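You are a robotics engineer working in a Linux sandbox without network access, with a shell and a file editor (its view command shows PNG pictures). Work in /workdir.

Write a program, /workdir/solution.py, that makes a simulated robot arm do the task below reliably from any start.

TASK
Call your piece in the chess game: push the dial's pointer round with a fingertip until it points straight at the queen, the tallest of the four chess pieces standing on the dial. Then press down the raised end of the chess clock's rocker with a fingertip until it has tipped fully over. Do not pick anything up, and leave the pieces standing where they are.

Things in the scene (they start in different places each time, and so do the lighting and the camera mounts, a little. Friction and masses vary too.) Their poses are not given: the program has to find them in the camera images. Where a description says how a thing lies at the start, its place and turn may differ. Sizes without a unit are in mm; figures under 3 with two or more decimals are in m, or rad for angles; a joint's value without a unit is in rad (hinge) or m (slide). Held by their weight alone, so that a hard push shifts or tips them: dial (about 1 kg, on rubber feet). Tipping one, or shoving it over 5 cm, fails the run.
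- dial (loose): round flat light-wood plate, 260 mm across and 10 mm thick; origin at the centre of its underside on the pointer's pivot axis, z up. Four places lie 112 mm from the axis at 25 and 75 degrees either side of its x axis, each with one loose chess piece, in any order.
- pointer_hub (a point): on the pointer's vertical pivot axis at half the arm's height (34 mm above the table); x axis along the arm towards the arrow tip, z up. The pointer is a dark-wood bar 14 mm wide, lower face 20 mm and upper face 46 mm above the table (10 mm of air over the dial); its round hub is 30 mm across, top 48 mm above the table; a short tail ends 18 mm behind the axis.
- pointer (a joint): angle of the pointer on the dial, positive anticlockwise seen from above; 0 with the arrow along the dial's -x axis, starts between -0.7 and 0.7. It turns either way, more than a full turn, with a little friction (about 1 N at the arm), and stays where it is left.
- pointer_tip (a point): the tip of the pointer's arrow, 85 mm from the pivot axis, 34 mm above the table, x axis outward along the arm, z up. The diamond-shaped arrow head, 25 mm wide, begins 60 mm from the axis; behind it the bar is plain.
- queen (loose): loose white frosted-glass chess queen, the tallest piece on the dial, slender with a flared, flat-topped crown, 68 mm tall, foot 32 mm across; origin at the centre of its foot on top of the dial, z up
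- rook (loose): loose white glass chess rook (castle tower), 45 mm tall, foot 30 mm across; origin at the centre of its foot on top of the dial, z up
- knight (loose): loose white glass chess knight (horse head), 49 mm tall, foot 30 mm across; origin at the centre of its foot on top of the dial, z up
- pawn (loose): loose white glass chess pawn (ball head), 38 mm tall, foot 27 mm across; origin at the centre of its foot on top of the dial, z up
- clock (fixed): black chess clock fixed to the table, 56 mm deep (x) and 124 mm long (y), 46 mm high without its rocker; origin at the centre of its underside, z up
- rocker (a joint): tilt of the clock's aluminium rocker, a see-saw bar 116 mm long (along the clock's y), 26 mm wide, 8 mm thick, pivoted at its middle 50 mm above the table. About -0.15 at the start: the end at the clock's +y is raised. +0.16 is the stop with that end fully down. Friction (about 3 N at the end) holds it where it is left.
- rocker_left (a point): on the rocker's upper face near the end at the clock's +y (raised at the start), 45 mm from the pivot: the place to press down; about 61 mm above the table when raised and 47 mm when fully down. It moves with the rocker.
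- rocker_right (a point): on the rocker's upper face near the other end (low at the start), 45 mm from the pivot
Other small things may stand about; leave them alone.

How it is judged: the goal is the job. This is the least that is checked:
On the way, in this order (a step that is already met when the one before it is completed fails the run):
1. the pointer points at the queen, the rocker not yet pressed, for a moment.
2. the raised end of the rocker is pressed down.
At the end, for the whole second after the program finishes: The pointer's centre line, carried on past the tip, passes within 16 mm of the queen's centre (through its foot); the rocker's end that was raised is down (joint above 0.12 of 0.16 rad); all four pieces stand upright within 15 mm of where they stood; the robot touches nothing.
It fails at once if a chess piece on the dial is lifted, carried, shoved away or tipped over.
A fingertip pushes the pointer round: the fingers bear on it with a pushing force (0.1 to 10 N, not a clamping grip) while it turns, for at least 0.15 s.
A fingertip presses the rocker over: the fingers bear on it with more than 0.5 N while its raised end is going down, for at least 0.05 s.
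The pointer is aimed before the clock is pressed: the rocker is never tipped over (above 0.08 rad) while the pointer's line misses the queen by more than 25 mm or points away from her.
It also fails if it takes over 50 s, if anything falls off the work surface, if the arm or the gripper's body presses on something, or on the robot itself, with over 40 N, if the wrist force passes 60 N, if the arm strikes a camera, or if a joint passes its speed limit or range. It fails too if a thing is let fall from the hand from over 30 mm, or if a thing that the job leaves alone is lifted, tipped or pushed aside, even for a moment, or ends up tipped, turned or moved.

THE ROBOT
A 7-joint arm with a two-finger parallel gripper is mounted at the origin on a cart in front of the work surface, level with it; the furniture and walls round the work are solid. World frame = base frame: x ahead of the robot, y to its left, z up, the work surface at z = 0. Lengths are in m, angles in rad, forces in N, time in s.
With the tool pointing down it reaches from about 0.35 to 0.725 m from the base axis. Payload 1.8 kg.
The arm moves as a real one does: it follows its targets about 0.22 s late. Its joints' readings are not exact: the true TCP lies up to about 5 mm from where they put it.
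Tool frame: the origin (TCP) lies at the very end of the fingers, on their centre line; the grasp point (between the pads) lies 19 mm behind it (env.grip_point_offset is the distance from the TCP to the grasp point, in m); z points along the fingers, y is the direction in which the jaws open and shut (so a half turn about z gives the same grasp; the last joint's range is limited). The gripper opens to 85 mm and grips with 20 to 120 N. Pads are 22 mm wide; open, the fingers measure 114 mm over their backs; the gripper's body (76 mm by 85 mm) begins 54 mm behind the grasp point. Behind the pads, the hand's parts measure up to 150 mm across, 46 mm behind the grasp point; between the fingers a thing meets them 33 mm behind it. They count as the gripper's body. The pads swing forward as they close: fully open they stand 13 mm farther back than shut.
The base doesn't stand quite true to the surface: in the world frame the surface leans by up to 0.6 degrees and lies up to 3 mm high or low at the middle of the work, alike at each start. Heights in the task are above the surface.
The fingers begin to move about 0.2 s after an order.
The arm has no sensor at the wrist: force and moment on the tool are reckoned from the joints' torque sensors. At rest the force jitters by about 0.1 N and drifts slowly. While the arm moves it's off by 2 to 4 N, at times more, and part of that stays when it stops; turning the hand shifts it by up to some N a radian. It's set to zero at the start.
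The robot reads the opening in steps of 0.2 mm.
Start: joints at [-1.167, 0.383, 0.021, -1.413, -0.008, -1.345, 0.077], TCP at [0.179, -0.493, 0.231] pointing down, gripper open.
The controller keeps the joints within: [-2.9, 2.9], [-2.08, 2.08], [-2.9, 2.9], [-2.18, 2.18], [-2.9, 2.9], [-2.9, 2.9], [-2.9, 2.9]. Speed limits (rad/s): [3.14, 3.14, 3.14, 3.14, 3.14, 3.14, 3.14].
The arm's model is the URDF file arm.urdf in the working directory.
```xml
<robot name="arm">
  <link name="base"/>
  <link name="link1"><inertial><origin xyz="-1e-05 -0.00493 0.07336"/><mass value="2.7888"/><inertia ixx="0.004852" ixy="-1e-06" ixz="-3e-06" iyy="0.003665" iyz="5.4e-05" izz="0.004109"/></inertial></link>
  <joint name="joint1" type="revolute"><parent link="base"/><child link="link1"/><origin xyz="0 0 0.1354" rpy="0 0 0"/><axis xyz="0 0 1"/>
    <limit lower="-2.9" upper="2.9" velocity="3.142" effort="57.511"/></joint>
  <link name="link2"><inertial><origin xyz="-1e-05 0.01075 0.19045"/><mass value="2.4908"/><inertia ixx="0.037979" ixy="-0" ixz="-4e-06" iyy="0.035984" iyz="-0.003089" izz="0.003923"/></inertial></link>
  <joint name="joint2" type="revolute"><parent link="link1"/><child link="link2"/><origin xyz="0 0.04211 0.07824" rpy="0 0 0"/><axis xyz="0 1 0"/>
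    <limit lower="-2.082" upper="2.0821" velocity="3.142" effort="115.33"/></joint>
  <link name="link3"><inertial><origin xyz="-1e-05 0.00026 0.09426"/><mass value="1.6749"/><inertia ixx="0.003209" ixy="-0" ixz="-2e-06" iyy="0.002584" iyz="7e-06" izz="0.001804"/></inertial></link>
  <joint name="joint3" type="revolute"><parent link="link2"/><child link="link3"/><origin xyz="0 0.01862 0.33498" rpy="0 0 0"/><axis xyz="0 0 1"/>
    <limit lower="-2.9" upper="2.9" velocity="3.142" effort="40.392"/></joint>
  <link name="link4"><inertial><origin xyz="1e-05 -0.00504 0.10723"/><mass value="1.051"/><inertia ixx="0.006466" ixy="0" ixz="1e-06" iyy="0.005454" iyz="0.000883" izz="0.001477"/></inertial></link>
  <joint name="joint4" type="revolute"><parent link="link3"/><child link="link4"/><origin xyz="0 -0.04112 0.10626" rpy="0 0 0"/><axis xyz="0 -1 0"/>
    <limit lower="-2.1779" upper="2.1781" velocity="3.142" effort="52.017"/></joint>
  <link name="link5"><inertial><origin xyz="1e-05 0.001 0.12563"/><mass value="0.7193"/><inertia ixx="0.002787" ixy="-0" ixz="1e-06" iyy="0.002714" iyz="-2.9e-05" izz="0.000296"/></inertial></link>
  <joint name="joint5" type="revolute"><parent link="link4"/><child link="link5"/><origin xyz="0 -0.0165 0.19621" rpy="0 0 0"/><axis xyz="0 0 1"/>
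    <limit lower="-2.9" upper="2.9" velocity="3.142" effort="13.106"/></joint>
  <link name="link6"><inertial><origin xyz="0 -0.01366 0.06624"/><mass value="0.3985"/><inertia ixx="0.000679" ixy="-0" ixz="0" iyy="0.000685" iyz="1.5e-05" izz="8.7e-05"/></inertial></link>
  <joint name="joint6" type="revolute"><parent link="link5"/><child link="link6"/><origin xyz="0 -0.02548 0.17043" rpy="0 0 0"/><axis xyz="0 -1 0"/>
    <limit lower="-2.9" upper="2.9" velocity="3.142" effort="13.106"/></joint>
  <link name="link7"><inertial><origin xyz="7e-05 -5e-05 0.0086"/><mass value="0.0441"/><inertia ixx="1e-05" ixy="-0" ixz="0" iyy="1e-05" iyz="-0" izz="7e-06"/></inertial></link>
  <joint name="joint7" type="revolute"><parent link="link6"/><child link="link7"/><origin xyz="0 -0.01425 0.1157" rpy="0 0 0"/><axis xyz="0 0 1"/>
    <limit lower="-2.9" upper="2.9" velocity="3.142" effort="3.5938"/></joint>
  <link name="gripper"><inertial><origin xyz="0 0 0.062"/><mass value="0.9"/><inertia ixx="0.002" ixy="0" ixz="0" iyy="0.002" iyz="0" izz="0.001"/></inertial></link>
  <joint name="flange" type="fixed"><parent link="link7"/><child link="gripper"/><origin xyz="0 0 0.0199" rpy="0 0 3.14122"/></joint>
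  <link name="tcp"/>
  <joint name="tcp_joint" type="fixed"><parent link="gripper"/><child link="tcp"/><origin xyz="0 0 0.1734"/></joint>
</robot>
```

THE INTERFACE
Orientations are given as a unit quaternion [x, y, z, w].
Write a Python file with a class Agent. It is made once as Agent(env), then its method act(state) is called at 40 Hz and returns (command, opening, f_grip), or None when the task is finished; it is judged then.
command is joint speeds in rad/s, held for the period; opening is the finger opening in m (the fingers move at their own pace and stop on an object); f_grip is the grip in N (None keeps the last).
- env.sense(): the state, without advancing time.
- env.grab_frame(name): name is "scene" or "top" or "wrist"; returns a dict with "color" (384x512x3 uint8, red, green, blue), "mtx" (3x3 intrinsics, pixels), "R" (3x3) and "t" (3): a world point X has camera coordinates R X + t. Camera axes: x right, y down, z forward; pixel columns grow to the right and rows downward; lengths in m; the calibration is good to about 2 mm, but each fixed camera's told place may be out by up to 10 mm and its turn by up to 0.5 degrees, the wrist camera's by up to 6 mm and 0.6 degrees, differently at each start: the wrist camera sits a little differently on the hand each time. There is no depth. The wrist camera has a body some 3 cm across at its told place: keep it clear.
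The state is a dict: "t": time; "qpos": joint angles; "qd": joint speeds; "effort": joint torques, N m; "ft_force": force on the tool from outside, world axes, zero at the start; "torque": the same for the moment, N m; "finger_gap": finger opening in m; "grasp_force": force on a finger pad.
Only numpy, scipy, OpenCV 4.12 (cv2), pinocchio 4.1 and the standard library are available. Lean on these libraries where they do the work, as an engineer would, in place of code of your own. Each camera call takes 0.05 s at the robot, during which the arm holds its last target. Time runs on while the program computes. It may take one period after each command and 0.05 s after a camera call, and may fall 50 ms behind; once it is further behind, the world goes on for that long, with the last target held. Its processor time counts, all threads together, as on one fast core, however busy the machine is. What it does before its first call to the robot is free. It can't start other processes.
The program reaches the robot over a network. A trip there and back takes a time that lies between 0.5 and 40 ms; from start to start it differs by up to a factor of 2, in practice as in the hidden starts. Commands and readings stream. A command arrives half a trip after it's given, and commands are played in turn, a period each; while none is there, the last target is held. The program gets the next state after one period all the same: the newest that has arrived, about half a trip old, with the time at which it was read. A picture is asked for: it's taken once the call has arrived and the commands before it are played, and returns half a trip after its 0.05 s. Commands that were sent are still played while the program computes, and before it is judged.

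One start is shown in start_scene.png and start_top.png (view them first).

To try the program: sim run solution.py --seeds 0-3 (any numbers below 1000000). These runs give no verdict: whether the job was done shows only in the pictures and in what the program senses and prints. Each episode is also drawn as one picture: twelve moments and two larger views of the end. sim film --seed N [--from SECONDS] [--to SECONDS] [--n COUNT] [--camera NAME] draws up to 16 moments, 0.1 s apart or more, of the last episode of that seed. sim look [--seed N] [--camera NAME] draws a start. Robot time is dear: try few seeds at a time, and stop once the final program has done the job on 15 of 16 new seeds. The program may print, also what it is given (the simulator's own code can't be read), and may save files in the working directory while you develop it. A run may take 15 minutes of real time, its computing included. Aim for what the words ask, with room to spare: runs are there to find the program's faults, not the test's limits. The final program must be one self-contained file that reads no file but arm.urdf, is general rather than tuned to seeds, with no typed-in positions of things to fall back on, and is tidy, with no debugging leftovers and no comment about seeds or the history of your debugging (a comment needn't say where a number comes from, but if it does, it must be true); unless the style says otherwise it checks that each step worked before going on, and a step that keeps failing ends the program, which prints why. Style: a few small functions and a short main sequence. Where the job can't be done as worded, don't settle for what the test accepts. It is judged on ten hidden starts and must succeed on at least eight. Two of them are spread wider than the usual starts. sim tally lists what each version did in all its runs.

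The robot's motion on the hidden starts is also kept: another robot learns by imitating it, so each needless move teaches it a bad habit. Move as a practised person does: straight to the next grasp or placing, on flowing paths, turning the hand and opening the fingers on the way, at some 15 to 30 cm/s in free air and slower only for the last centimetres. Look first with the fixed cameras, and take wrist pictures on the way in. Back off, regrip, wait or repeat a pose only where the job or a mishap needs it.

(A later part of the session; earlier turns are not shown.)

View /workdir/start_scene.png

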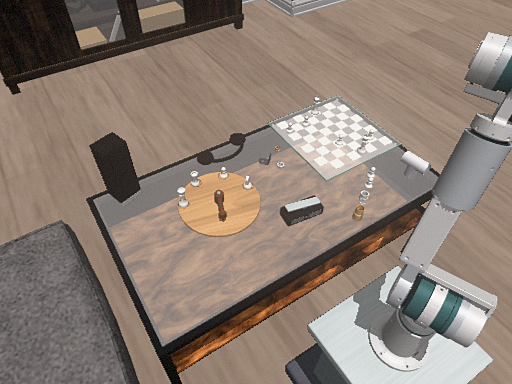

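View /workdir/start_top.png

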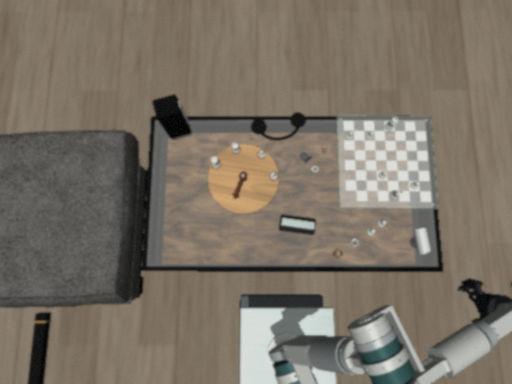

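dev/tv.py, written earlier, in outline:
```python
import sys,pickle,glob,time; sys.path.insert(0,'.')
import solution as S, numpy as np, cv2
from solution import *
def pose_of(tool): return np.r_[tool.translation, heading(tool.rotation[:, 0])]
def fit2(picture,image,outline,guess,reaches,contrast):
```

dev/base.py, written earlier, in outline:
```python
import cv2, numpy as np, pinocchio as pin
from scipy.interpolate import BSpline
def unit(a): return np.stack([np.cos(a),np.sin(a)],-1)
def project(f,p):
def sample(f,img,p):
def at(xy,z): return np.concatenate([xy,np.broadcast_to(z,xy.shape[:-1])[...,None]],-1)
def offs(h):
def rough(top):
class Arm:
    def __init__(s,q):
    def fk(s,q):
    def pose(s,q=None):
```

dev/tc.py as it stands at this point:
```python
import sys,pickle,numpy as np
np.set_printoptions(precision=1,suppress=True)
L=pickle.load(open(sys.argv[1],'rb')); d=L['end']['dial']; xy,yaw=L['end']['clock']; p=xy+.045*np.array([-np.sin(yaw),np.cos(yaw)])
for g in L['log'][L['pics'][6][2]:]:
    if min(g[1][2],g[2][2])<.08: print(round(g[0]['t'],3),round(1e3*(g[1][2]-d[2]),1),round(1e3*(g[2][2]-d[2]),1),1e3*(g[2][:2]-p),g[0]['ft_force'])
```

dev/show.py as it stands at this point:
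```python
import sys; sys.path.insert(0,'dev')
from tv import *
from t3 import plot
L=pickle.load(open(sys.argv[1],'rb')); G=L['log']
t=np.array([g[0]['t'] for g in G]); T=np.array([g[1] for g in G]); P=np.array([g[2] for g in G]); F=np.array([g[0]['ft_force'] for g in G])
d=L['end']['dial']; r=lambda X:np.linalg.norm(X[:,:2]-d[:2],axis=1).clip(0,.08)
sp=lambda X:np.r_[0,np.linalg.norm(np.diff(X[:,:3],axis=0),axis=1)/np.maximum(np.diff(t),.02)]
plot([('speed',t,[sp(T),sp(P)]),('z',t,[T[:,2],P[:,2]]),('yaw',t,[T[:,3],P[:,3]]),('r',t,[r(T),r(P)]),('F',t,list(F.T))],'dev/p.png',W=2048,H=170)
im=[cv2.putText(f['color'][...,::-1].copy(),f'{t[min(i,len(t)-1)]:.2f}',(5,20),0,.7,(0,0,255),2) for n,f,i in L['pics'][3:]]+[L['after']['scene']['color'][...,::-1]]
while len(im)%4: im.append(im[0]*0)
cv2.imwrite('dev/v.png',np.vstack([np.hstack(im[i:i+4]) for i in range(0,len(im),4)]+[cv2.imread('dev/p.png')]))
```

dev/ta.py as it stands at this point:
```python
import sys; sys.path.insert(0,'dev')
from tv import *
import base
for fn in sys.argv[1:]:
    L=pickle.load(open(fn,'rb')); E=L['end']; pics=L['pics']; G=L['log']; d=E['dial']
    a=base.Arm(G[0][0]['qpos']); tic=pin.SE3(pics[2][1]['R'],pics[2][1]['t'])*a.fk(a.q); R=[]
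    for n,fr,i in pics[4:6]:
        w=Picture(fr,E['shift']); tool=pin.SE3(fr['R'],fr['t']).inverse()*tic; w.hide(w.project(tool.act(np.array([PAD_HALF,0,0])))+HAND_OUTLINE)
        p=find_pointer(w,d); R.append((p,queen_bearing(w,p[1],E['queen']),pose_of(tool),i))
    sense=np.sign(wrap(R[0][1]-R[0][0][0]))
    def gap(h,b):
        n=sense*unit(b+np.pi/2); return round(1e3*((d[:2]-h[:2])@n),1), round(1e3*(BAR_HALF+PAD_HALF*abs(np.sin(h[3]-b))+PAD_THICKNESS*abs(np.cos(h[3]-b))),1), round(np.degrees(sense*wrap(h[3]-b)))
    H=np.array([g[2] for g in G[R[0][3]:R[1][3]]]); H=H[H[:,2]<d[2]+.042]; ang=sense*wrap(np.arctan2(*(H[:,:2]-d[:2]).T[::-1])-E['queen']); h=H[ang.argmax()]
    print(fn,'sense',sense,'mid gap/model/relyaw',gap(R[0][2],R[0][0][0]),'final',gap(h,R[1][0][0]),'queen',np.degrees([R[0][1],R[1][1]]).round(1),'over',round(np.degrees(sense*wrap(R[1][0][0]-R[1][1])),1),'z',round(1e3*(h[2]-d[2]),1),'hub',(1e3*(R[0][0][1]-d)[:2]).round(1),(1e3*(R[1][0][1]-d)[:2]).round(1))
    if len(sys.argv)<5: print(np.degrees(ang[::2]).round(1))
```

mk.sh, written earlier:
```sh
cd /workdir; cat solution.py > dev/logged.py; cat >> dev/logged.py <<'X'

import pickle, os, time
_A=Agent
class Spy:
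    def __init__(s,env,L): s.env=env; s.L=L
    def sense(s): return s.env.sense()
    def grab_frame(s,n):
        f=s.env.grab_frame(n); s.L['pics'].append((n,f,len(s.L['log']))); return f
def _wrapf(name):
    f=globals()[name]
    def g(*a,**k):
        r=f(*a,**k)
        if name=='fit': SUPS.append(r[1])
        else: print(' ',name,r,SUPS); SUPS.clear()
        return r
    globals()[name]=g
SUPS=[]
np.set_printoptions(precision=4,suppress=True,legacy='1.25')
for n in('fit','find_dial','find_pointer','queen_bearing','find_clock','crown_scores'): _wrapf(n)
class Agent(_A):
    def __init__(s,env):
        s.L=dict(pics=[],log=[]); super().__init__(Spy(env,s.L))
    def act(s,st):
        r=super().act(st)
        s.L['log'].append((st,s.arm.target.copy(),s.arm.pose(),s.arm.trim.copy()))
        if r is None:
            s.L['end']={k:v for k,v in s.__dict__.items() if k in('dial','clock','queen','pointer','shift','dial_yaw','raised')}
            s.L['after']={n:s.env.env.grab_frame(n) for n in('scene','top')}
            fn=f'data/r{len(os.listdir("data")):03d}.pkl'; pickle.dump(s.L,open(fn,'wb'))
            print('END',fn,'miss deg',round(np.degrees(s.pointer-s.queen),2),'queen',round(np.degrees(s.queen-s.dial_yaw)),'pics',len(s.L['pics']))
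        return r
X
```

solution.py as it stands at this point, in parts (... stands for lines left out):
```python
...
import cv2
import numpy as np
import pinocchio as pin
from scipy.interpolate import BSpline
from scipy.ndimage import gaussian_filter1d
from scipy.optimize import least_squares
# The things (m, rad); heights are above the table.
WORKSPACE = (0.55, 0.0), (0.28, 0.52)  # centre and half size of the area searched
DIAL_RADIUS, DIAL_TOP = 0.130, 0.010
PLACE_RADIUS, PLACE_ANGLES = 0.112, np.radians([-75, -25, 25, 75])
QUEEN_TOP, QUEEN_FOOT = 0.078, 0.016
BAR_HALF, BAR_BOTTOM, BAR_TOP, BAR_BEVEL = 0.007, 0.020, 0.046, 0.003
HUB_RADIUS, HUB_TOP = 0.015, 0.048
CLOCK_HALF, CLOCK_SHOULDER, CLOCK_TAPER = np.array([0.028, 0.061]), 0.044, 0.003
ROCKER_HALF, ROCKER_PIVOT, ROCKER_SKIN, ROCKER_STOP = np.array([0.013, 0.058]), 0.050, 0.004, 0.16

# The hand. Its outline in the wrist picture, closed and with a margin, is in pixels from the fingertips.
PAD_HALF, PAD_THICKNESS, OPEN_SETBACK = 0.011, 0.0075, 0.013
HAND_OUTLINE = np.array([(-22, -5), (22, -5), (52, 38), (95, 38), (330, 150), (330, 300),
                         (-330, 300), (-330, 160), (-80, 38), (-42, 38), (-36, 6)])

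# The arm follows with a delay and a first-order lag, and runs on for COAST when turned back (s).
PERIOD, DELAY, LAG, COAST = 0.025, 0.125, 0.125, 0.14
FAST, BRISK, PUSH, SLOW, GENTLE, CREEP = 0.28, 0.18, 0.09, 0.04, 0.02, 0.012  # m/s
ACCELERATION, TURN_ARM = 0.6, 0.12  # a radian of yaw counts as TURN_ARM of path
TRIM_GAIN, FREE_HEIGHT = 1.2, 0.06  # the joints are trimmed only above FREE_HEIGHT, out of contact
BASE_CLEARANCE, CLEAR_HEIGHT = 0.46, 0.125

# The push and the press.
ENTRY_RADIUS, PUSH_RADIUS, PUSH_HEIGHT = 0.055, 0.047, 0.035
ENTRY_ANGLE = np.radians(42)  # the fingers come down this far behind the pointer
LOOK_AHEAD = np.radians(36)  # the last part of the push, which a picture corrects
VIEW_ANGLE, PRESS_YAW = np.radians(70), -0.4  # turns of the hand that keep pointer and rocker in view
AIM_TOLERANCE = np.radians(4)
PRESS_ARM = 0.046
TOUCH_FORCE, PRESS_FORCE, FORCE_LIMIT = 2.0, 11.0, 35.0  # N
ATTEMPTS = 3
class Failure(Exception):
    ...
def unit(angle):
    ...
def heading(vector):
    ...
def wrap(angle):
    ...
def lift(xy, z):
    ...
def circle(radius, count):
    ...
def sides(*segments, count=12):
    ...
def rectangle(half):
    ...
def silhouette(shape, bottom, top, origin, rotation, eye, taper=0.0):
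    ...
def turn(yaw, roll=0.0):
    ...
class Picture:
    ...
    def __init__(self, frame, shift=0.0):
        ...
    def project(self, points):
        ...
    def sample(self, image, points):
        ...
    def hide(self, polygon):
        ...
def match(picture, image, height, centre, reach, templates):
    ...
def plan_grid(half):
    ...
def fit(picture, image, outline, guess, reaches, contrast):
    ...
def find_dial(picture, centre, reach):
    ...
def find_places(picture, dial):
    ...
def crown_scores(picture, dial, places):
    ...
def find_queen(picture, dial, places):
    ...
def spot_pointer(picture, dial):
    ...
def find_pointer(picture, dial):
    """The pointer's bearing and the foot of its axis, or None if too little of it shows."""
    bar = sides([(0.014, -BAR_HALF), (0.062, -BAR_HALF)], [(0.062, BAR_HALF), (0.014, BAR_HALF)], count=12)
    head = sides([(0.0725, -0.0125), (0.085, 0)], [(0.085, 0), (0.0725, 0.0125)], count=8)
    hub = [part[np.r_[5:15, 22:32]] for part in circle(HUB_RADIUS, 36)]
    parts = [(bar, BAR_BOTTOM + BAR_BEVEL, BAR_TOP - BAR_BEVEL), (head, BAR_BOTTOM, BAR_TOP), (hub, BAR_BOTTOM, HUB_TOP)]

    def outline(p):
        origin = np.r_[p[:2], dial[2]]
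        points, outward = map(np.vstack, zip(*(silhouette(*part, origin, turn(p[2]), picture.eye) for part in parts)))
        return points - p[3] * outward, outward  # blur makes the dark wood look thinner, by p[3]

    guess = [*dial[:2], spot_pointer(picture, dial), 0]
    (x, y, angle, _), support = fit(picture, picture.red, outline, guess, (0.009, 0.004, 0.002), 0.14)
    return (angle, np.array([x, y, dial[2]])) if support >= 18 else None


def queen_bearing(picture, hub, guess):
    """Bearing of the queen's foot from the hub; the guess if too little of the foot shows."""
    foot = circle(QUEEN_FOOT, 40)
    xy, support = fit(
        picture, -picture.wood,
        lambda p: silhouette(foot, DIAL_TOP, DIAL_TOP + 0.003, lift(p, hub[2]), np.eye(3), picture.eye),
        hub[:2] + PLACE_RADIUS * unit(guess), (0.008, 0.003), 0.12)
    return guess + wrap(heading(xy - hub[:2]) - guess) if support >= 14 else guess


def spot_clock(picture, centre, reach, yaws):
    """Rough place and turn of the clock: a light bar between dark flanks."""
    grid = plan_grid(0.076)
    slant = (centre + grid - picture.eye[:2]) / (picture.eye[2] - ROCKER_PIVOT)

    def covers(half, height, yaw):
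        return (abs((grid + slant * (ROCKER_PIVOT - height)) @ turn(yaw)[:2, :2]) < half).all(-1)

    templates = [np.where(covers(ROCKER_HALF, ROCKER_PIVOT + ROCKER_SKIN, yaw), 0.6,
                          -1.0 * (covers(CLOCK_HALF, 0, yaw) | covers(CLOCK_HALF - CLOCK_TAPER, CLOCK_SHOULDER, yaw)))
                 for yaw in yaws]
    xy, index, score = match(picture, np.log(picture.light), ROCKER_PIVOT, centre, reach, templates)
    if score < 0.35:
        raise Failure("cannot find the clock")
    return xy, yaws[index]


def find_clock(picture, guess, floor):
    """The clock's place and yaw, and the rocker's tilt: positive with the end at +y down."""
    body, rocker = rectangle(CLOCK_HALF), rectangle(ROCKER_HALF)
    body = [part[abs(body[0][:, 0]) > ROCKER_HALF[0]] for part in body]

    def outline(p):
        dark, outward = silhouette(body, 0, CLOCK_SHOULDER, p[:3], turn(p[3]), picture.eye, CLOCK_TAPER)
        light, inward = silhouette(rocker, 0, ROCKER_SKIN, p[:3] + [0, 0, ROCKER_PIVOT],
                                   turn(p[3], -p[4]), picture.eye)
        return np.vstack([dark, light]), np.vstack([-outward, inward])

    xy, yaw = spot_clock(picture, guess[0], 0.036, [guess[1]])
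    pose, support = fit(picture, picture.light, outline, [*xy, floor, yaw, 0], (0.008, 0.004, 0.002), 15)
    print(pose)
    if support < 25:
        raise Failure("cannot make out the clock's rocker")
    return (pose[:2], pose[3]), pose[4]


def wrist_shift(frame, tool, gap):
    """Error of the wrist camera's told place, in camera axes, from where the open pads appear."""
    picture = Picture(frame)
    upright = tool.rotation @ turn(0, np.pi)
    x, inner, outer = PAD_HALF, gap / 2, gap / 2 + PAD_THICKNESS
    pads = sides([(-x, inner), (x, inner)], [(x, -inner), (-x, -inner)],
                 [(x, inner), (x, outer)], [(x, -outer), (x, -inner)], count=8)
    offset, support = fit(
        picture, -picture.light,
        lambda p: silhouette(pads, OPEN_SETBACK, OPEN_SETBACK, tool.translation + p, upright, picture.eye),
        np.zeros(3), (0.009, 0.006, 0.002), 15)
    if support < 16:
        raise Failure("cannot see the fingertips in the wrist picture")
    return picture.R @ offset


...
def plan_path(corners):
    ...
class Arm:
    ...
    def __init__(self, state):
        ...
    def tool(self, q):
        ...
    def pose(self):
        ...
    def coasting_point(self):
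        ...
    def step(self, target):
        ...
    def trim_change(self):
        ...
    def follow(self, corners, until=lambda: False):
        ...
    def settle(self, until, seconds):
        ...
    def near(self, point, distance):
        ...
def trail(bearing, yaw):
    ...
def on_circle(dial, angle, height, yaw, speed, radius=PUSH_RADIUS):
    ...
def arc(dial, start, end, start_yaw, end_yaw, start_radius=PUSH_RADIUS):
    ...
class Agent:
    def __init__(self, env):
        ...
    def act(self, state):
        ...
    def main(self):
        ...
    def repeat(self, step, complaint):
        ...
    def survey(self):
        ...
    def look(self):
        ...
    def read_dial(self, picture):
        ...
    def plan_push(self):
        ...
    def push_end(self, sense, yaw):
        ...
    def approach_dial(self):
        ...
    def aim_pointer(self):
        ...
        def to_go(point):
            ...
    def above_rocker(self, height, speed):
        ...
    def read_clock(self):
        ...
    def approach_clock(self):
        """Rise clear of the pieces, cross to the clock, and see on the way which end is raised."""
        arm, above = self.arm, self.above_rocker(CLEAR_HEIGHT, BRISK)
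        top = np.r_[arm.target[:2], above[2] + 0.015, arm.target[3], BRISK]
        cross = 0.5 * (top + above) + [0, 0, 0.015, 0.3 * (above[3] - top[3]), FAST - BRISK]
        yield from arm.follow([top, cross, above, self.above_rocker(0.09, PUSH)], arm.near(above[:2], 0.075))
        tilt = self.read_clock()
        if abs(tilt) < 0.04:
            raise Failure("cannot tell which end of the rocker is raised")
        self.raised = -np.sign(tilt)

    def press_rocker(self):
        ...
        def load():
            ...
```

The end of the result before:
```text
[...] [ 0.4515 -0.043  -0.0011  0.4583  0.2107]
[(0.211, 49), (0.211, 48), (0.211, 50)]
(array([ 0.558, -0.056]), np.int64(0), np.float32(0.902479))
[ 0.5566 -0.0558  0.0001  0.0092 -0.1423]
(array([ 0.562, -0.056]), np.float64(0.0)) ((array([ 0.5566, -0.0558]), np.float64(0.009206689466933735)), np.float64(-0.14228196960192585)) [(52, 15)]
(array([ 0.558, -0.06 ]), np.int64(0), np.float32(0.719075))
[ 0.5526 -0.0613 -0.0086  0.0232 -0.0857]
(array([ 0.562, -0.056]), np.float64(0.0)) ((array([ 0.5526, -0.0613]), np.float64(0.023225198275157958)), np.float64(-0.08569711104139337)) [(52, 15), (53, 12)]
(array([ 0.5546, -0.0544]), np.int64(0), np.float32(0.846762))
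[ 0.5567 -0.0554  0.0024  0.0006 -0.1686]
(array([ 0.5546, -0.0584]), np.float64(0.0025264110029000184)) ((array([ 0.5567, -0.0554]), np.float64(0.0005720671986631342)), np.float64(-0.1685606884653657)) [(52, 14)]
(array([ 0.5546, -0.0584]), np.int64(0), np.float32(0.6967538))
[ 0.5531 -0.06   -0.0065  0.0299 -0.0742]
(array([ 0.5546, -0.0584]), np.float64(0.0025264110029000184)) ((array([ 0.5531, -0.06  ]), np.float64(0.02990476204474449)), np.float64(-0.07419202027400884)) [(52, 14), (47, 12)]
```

```bash
cd /workdir; python - <<'E'
s=open('solution.py').read()
a=s.index('    def outline(p):\n        dark, outward = silhouette(body, 0'); b=s.index('def wrist_shift')
s=s[:a]+'''    def outline(p):
        origin = lift(p[:2], floor)
        dark, outward = silhouette(body, *CLOCK_WALL, origin, turn(p[2]), picture.eye, CLOCK_TAPER)
        light, inward = silhouette(rocker, 0, ROCKER_SKIN, origin + [0, 0, ROCKER_PIVOT],
                                   turn(p[2], -p[3]), picture.eye)
        return np.vstack([dark, light]), np.vstack([-outward, inward])

    xy, yaw = spot_clock(picture, guess[0], 0.036, [guess[1]])
    pose, support = fit(picture, picture.light, outline, [*xy, yaw, 0], (0.008, 0.004, 0.002), 15)
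    if support < 20:
        raise Failure("cannot make out the clock's rocker")
    return (pose[:2], pose[2]), pose[3]


'''+s[b:]
s=s.replace("CLOCK_HALF, CLOCK_SHOULDER, CLOCK_TAPER = np.array([0.028, 0.061]), 0.044, 0.003","CLOCK_HALF, CLOCK_WALL, CLOCK_TAPER = np.array([0.028, 0.061]), (0.0, 0.044), 0.003").replace("CLOCK_TAPER, CLOCK_SHOULDER, yaw","CLOCK_TAPER, CLOCK_WALL[1], yaw")
open('solution.py','w').write(s)
E
cat > dev/te.py <<'E'
import sys; sys.path.insert(0,'dev')
from tv import *
import base, itertools
V=[]
for f,c in zip(sorted(glob.glob('data/h*')),[(.5315,-.005,.235),(.451,-.041,.45),(.555,-.055,.015)]):
    P,L=pickle.load(open(f,'rb')); fr=[p[1] for p in P]; a=base.Arm(P[2][2]['qpos'])
    sh=wrist_shift(fr[2],a.fk(a.q),P[2][2]['finger_gap'])
    V+=[(Picture(fr[i],sh),(np.array(c[:2]),c[2]),-.0017,-.15) for i in (3,4)]
for fn in sorted(glob.glob('data/r*')):
    L=pickle.load(open(fn,'rb')); E=L['end']; pics=L['pics']; G=L['log']; d=E['dial']
    if len(pics)>8: continue
    a=base.Arm(G[0][0]['qpos']); mask=Picture(pics[2][1],E['shift']).project(a.fk(a.q).act(np.array([PAD_HALF,0,0])))+HAND_OUTLINE
    for (n,fr,i),t in zip(pics[6:],(-.15,.16)):
        w=Picture(fr,E['shift']); w.hide(mask); V.append((w,E['clock'],d[2],t))
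def ev(x):
    S.CLOCK_HALF=np.array(x[:2])/1e3; S.CLOCK_WALL=(x[2]/1e3,x[3]/1e3); S.CLOCK_TAPER=x[4]/1e3; S.ROCKER_SKIN=x[5]/1e3; S.ROCKER_HALF=np.array(x[6:8])/1e3; SUP.clear(); DRAW.clear(); e=[]
    for w,c,z,t in V:
        try: e.append(find_clock(w,c,z)[1]-t)
        except Failure: e.append(.2)
    return np.mean([s for s,_ in SUP])-200*np.sqrt(np.mean(np.square(e))),np.round(e,2),[s for s,_ in SUP]
x=np.array([28,61,0,44,3,4,13,58.]); best=ev(x); print(best)
for it in range(4):
  for j,st in enumerate([.5,.5,2,1,.5,1,.25,.5]):
    for sg in (1,-1):
        while True:
            y=x.copy(); y[j]+=sg*st; r=ev(y)
            if r[0]>best[0]+.05: x,best=y,r
            else: break
  print(x,best)
E
python dev/te.py
```

```text
(np.float64(46.38277347579273), array([ 0.01,  0.03, -0.04,  0.06,  0.03,  0.02, -0.03, -0.02,  0.01,  0.01,  0.11,  0.01,  0.09]), [75, 62, 77, 75, 48, 72, 44, 44, 42, 51, 45, 44, 45])
[27. 61.  2. 43.  3.  4. 13. 58.] (np.float64(55.55556487437929), array([ 0.  ,  0.05, -0.06,  0.06,  0.03,  0.02,  0.03,  0.03,  0.04,  0.01,  0.03,  0.01,  0.07]), [66, 52, 69, 63, 48, 71, 66, 66, 66, 75, 56, 63, 61])
[27. 61.  2. 43.  3.  4. 13. 58.] (np.float64(55.55556487437929), array([ 0.  ,  0.05, -0.06,  0.06,  0.03,  0.02,  0.03,  0.03,  0.04,  0.01,  0.03,  0.01,  0.07]), [66, 52, 69, 63, 48, 71, 66, 66, 66, 75, 56, 63, 61])
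[27. 61.  2. 43.  3.  4. 13. 58.] (np.float64(55.55556487437929), array([ 0.  ,  0.05, -0.06,  0.06,  0.03,  0.02,  0.03,  0.03,  0.04,  0.01,  0.03,  0.01,  0.07]), [66, 52, 69, 63, 48, 71, 66, 66, 66, 75, 56, 63, 61])
[27. 61.  2. 43.  3.  4. 13. 58.] (np.float64(55.55556487437929), array([ 0.  ,  0.05, -0.06,  0.06,  0.03,  0.02,  0.03,  0.03,  0.04,  0.01,  0.03,  0.01,  0.07]), [66, 52, 69, 63, 48, 71, 66, 66, 66, 75, 56, 63, 61])
```

```bash
cd /workdir; python - <<'E'
s=open('solution.py').read()
s=s.replace("np.array([0.028, 0.061]), (0.0, 0.044), 0.003","np.array([0.027, 0.061]), (0.002, 0.043), 0.003")
s=s.replace("0.04, 0.02, 0.012 ","0.04, 0.02, 0.006 ")
a=s.index('        yield from arm.follow([top, cross, above')
s=s[:a]+'''        yield from arm.follow([top, cross, above, self.above_rocker(ROCKER_HIGH, SLOW)], arm.near(above[:2], 0.085))
        if self.read_clock() > 0.04:
            self.raised = -1.0

    def press_rocker(self):
        """Come down until the rocker is felt, ease it onto its stop, then rise and check it in a picture."""
        arm = self.arm
        yield from arm.follow([self.above_rocker(CLEAR_HEIGHT - 0.01, BRISK), self.above_rocker(ROCKER_HIGH + 0.005, SLOW),
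                               self.above_rocker(ROCKER_HIGH - 0.03, GENTLE)],
                              lambda: arm.pose()[2] < self.dial[2] + ROCKER_HIGH + 0.022)
        unloaded = arm.state["ft_force"][2]

        def load():
            return arm.state["ft_force"][2] - unloaded

        yield from arm.follow([self.above_rocker(ROCKER_HIGH - 0.03, CREEP)], lambda: load() > TOUCH_FORCE)
        stop = min(arm.pose()[2] - ROCKER_TRAVEL, arm.target[2] - 0.001) - self.dial[2]
        arm.speed = CREEP
        yield from arm.follow([self.above_rocker(stop, GENTLE)], lambda: load() > PRESS_FORCE)
        yield from arm.follow([self.above_rocker(stop - 0.015, CREEP)], lambda: load() > PRESS_FORCE)
        felt, arm.speed = load() > PRESS_FORCE, 0.0
        yield from arm.follow([self.above_rocker(CLEAR_HEIGHT - 0.015, BRISK)])
        yield from arm.settle(arm.near(arm.target[:3], 0.015), 0.5)
        return self.raised * self.read_clock() > 0.1 and felt
'''
s=s.replace("ROCKER_HALF, ROCKER_PIVOT, ROCKER_SKIN, ROCKER_STOP = np.array([0.013, 0.058]), 0.050, 0.004, 0.16","ROCKER_HALF, ROCKER_PIVOT, ROCKER_SKIN = np.array([0.013, 0.058]), 0.050, 0.004\nROCKER_HIGH, ROCKER_TRAVEL = 0.061, 0.014  # of the place to press")
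open('solution.py','w').write(s)
E
sh dev/mk.sh; sim run dev/logged.py --seeds 111,117,148 | grep -v "find_dial\|queen_b"; python dev/tc.py data/r011.pkl | awk 'NR%2';  python dev/show.py data/r012.pkl; python dev/ta.py data/r009.pkl data/r01*.pkl
```

View /workdir/dev/v.png

```text
seed 111: ran (11.63 s)
  peaks (forces smoothed over 0.04 s; joint_speed as a share of its limit): {'wrist_N': 16.61, 'joint_speed': 0.24}
  printed:
      crown_scores [-0.0043 -0.2986  0.5124 -0.4501] []
      find_pointer (3.8615755741451356, array([ 0.5055,  0.0695, -0.0006])) [60]
      find_pointer (1.331069813198385, array([ 0.5074,  0.0671, -0.0006])) [37]
      find_pointer (0.6336404745175601, array([ 0.508 ,  0.066 , -0.0006])) [47]
      find_clock ((array([ 0.4308, -0.1519]), -0.15917679615858593), -0.16170935114884985) [74]
      find_clock ((array([ 0.4301, -0.151 ]), -0.15590492663840325), 0.17433731181736947) [64]
    END data/r012.pkl miss deg -0.3 queen 27 pics 8
seed 117: ran (10.71 s)
  peaks (forces smoothed over 0.04 s; joint_speed as a share of its limit): {'wrist_N': 13.21, 'joint_speed': 0.27}
  printed:
      crown_scores [ 0.4912 -0.1891 -0.2048 -0.4258] []
      find_pointer (3.277855959562368, array([ 0.4988,  0.2258, -0.0028])) [55]
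      find_pointer (4.113587742006927, array([ 0.4983,  0.2241, -0.0028])) [34]
      find_pointer (4.816558540478082, array([ 0.4991,  0.224 , -0.0028])) [47]
      find_clock ((array([ 0.5458, -0.0343]), 0.10405888223113571), -0.12830932977863946) [58]
      find_clock ((array([ 0.5454, -0.0332]), 0.10182239502145196), 0.1848674054708623) [54]
    END data/r011.pkl miss deg -0.17 queen -74 pics 8
seed 148: ran (12.01 s)
  peaks (forces smoothed over 0.04 s; joint_speed as a share of its limit): {'wrist_N': 16.67, 'joint_speed': 0.19}
  printed:
      crown_scores [-0.1568 -0.1629 -0.2099  0.9129] []
      find_pointer (3.954636934477663, array([ 0.5869,  0.286 , -0.001 ])) [59]
      find_pointer (2.225292601710069, array([ 0.5865,  0.2847, -0.001 ])) [41]
      find_pointer (1.550279416606334, array([ 0.5871,  0.2849, -0.001 ])) [48]
      find_clock ((array([0.455 , 0.0048]), 0.09505770495296681), -0.16518323504720417) [60]
      find_clock ((array([0.4559, 0.0051]), 0.09728763307314782), 0.1806820984757032) [55]
    END data/r013.pkl miss deg 1.09 queen 76 pics 8
seed 111 drawn, picture: /workdir/pics/film_14_111.png
seed 117 drawn, picture: /workdir/pics/film_14_117.png
seed 148 drawn, picture: /workdir/pics/film_14_148.png
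3 run
7.758 81.6 109.5 [1.9 0.8] [-0.1  2.8  1.4]
7.808 77.6 103.4 [ 2.3 -0.6] [-1.   2.1  1.4]
7.858 74.0 97.0 [ 1.9 -0.3] [-0.1  2.3  1.3]
7.908 70.7 91.0 [1.5 0.4] [0.9 2.7 1.4]
7.958 67.6 85.5 [1.  0.8] [0.3 2.6 0.2]
8.008 64.7 80.6 [0.7 0.9] [-0.   2.6  0.8]
8.058 61.9 76.2 [0.3 1.2] [0.3 2.8 1.4]
8.108 59.3 72.2 [0.  1.4] [-0.4  3.4  1.2]
8.158 56.8 68.6 [-0.2  1.3] [-0.1  3.1  1.3]
8.208 55.8 65.6 [-0.3  1.6] [-0.3  3.   4.8]
8.258 54.8 63.0 [-0.3  2. ] [-0.   3.1  4.6]
8.308 53.8 60.3 [-0.3  2.3] [-0.2  2.7  4.8]
8.358 53.2 58.3 [-0.3  2.4] [-0.4  2.4  5.3]
8.408 52.8 56.5 [-0.3  2.5] [-0.4  1.9  5.3]
8.458 52.5 54.9 [-0.3  2.4] [-0.5  2.1  5.2]
8.508 52.2 54.0 [-0.3  2.4] [-0.8  3.1 10. ]
8.558 52.4 53.9 [-0.3  2.3] [-0.7  3.  11.8]
8.608 54.3 53.8 [-0.3  2.4] [-1.8  2.2 12.7]
8.658 57.7 53.7 [-0.2  2.4] [-1.9  3.  14.2]
8.708 62.5 53.7 [-0.2  2.4] [-1.8  3.1 14.5]
8.758 68.9 53.7 [-0.2  2.4] [-1.5  2.9 13.8]
8.808 76.8 53.8 [-0.3  2.4] [-0.8  2.7 10.9]
8.858 85.6 54.4 [-0.7  2.5] [3.1 2.2 1.6]
8.908 93.0 55.8 [-5.   3.3] [-0.2  3.1 -2.2]
8.958 99.0 60.3 [-7.2  2. ] [-1.6  2.  -2.3]
9.008 103.6 67.5 [-4.9  0.9] [-0.4  1.6 -0.9]
9.058 106.8 75.1 [-2.3 -0.1] [ 0.1  2.  -0.8]
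9.108 108.8 82.4 [-1.6 -0.4] [-0.2  0.9  0.5]
data/r009.pkl sense 1.0 mid gap/model/relyaw (np.float64(20.6), np.float64(19.6), 106) final (np.float64(20.3), np.float64(19.8), 72) queen [-18.6 -19. ] over -0.5 z 33.6 hub [-0.  -0.4] [-0. -0.]
data/r010.pkl sense -1.0 mid gap/model/relyaw (np.float64(21.0), np.float64(20.1), 114) final (np.float64(20.4), np.float64(20.0), 69) queen [-3.3 -2.9] over 0.2 z 35.4 hub [0.3 0.5] [ 0. -0.]
data/r011.pkl sense 1.0 mid gap/model/relyaw (np.float64(21.0), np.float64(20.0), 112) final (np.float64(20.4), np.float64(19.8), 71) queen [-83.1 -83.9] over -0.2 z 40.0 hub [-0.8  0.1] [ 0. -0.]
data/r012.pkl sense -1.0 mid gap/model/relyaw (np.float64(21.2), np.float64(19.8), 109) final (np.float64(20.6), np.float64(19.9), 70) queen [35.9 36.6] over 0.3 z 33.3 hub [-0.6  1.1] [ 0. -0.]
data/r013.pkl sense -1.0 mid gap/model/relyaw (np.float64(21.0), np.float64(20.0), 111) final (np.float64(20.4), np.float64(19.8), 72) queen [87.2 87.7] over -1.1 z 34.3 hub [-0.6 -0.2] [-0. -0.]
```

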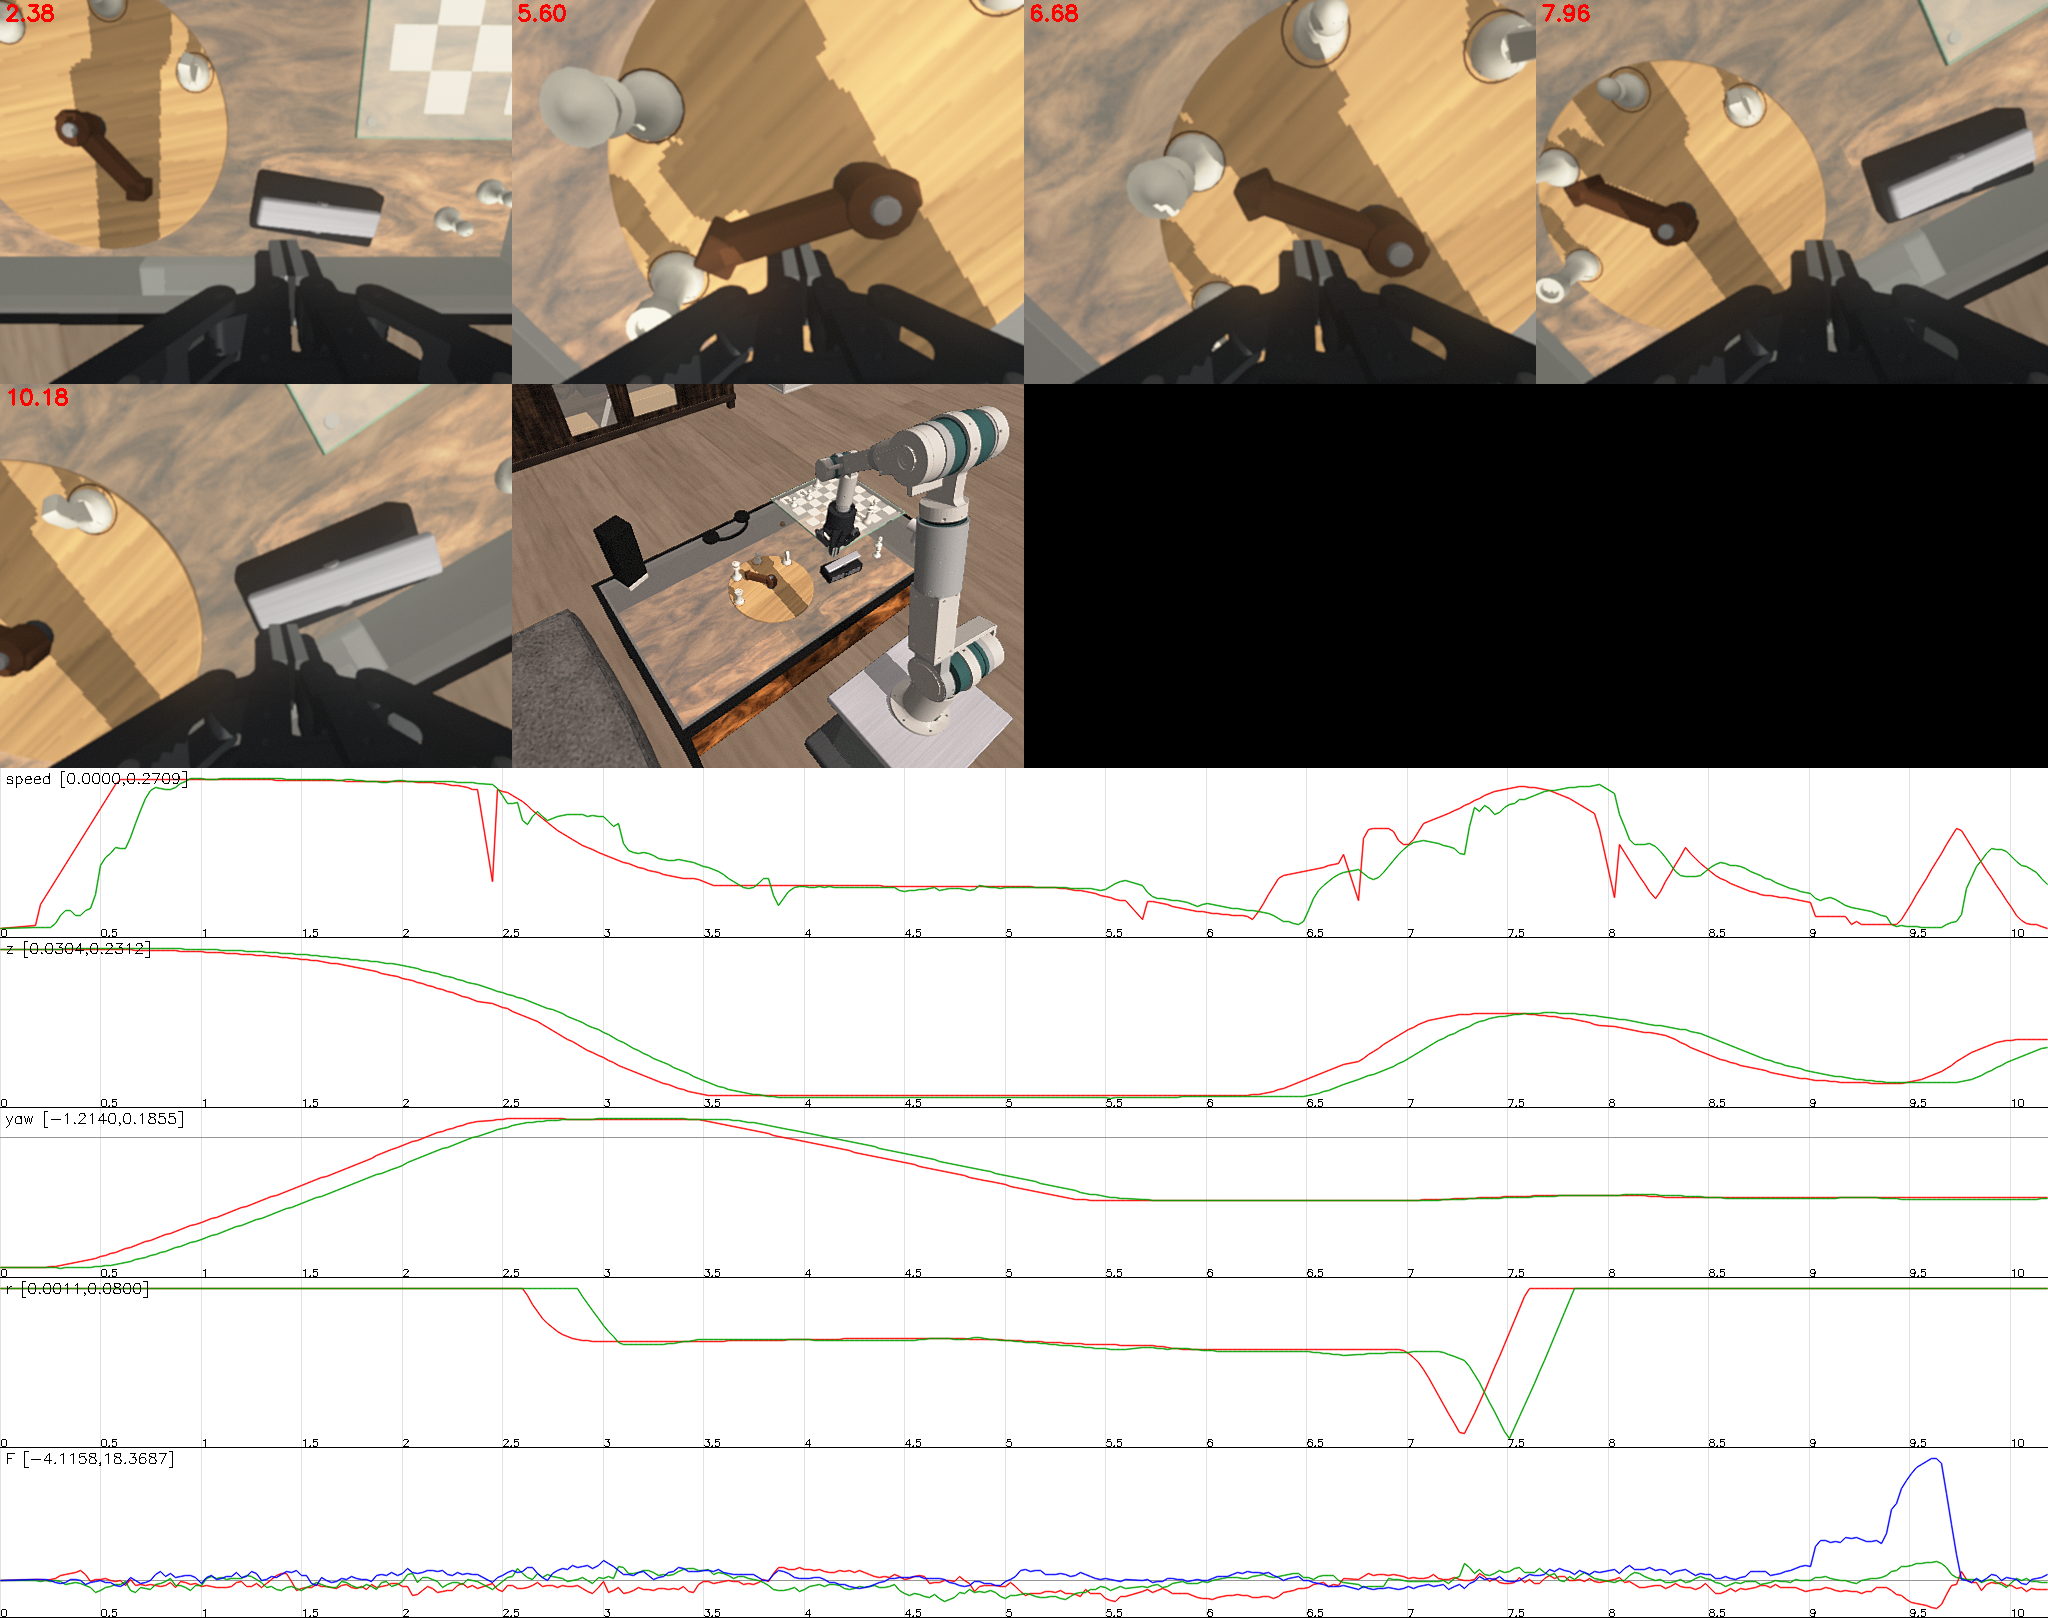

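```bash
cd /workdir; sed -i 's/0.055, 0.047, 0.035/0.055, 0.047, 0.032/; s/yield from arm.follow(\[self.above_rocker(CLEAR_HEIGHT - 0.01, BRISK), self.above_rocker(ROCKER_HIGH + 0.005, SLOW),/yield from arm.follow([self.above_rocker(ROCKER_HIGH + 0.04, BRISK), self.above_rocker(ROCKER_HIGH + 0.005, SLOW),/' solution.py; sh dev/mk.sh
for v in 1 -1; do cp dev/logged.py dev/inj$v.py; cat >> dev/inj$v.py <<E
_B=Agent
class Agent(_B):
    n=0; m=0
    def aim_pointer(s):
        s.n+=1
        s.aim_offset = $v*0.22*np.sign(s.queen-s.pointer) if s.n==1 else 0.0 if s.n==2 else s.aim_offset
        return super().aim_pointer()
    def press_rocker(s):
        global PRESS_FORCE,TOUCH_FORCE
        s.m+=1; PRESS_FORCE,TOUCH_FORCE=(1.8,1.5) if s.m==1 and $v<0 else (11.,2.)
        return super().press_rocker()
E
done; sim run dev/inj1.py --seeds 5 | grep -v "find_dial"; sim run dev/inj-1.py --seeds 6 | grep -v "find_dial"; python dev/show.py data/r014.pkl
```

View /workdir/dev/v.png

```text
seed 5: ran (14.12 s)
  peaks (forces smoothed over 0.04 s; joint_speed as a share of its limit): {'wrist_N': 2.1, 'joint_speed': 0.4}
  printed:
      crown_scores [ 0.6565 -0.2609 -0.1827 -0.2399] []
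      find_pointer (3.4225024659068626, array([ 0.5654,  0.2905, -0.0012])) [60]
      queen_bearing -1.5623076733745795 [30]
      find_pointer (4.224352739632458, array([ 0.5655,  0.2894, -0.0012])) [39]
      queen_bearing -1.5632480810331264 [29]
      find_pointer (4.9398249592672, array([ 0.5657,  0.2895, -0.0012])) [42]
      queen_bearing -1.5707548699899612 [28]
      find_pointer (4.928735928300538, array([ 0.5646,  0.2891, -0.0012])) [41]
      queen_bearing -1.5756106130857497 [28]
      find_pointer (4.549132792529234, array([ 0.5645,  0.2894, -0.0012])) [28]
      queen_bearing -1.568316977944398 [23]
      find_pointer (4.5616512628276, array([ 0.5657,  0.2892, -0.0012])) [47]
      queen_bearing -1.5637898594361228 [29]
      find_pointer (4.804013729957031, array([ 0.5659,  0.2894, -0.0012])) [51]
      queen_bearing -1.5708764164604425 [28]
    Stopped: the pointer does not point at the queen
    END data/r014.pkl miss deg 5.25 queen -76 pics 10
seed 5 drawn, picture: /workdir/pics/film_15_5.png
1 run
seed 6: ran (15.32 s)
  peaks (forces smoothed over 0.04 s; joint_speed as a share of its limit): {'wrist_N': 24.27, 'joint_speed': 0.29}
  printed:
      crown_scores [-0.1817 -0.2551  0.7023 -0.322 ] []
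      find_pointer (2.567472302134326, array([0.5631, 0.1379, 0.0009])) [60]
      queen_bearing 0.2873180192667864 [27]
      find_pointer (1.1764599044585478, array([0.5644, 0.1352, 0.0009])) [38]
      queen_bearing 0.28090305634027063 [31]
      find_pointer (0.4859678442657056, array([0.5644, 0.1348, 0.0009])) [56]
      queen_bearing 0.28707721834867034 [27]
      find_pointer (0.4797383286018724, array([0.5646, 0.135 , 0.0009])) [51]
      queen_bearing 0.28298376874959935 [28]
      find_pointer (0.24854915984929019, array([0.5643, 0.1346, 0.0009])) [45]
      queen_bearing 0.2888328895823134 [26]
      find_clock ((array([ 0.5699, -0.0913]), -0.0678675473806221), -0.15085228907830336) [68]
      find_clock ((array([ 0.5689, -0.0918]), -0.06814319461234002), -0.02340436978192174) [45]
      find_clock ((array([ 0.5693, -0.0898]), -0.05561622664921075), 0.25755948969114856) [47]
    END data/r015.pkl miss deg -2.31 queen 26 pics 11
seed 6 drawn, picture: /workdir/pics/film_16_6.png
1 run
```

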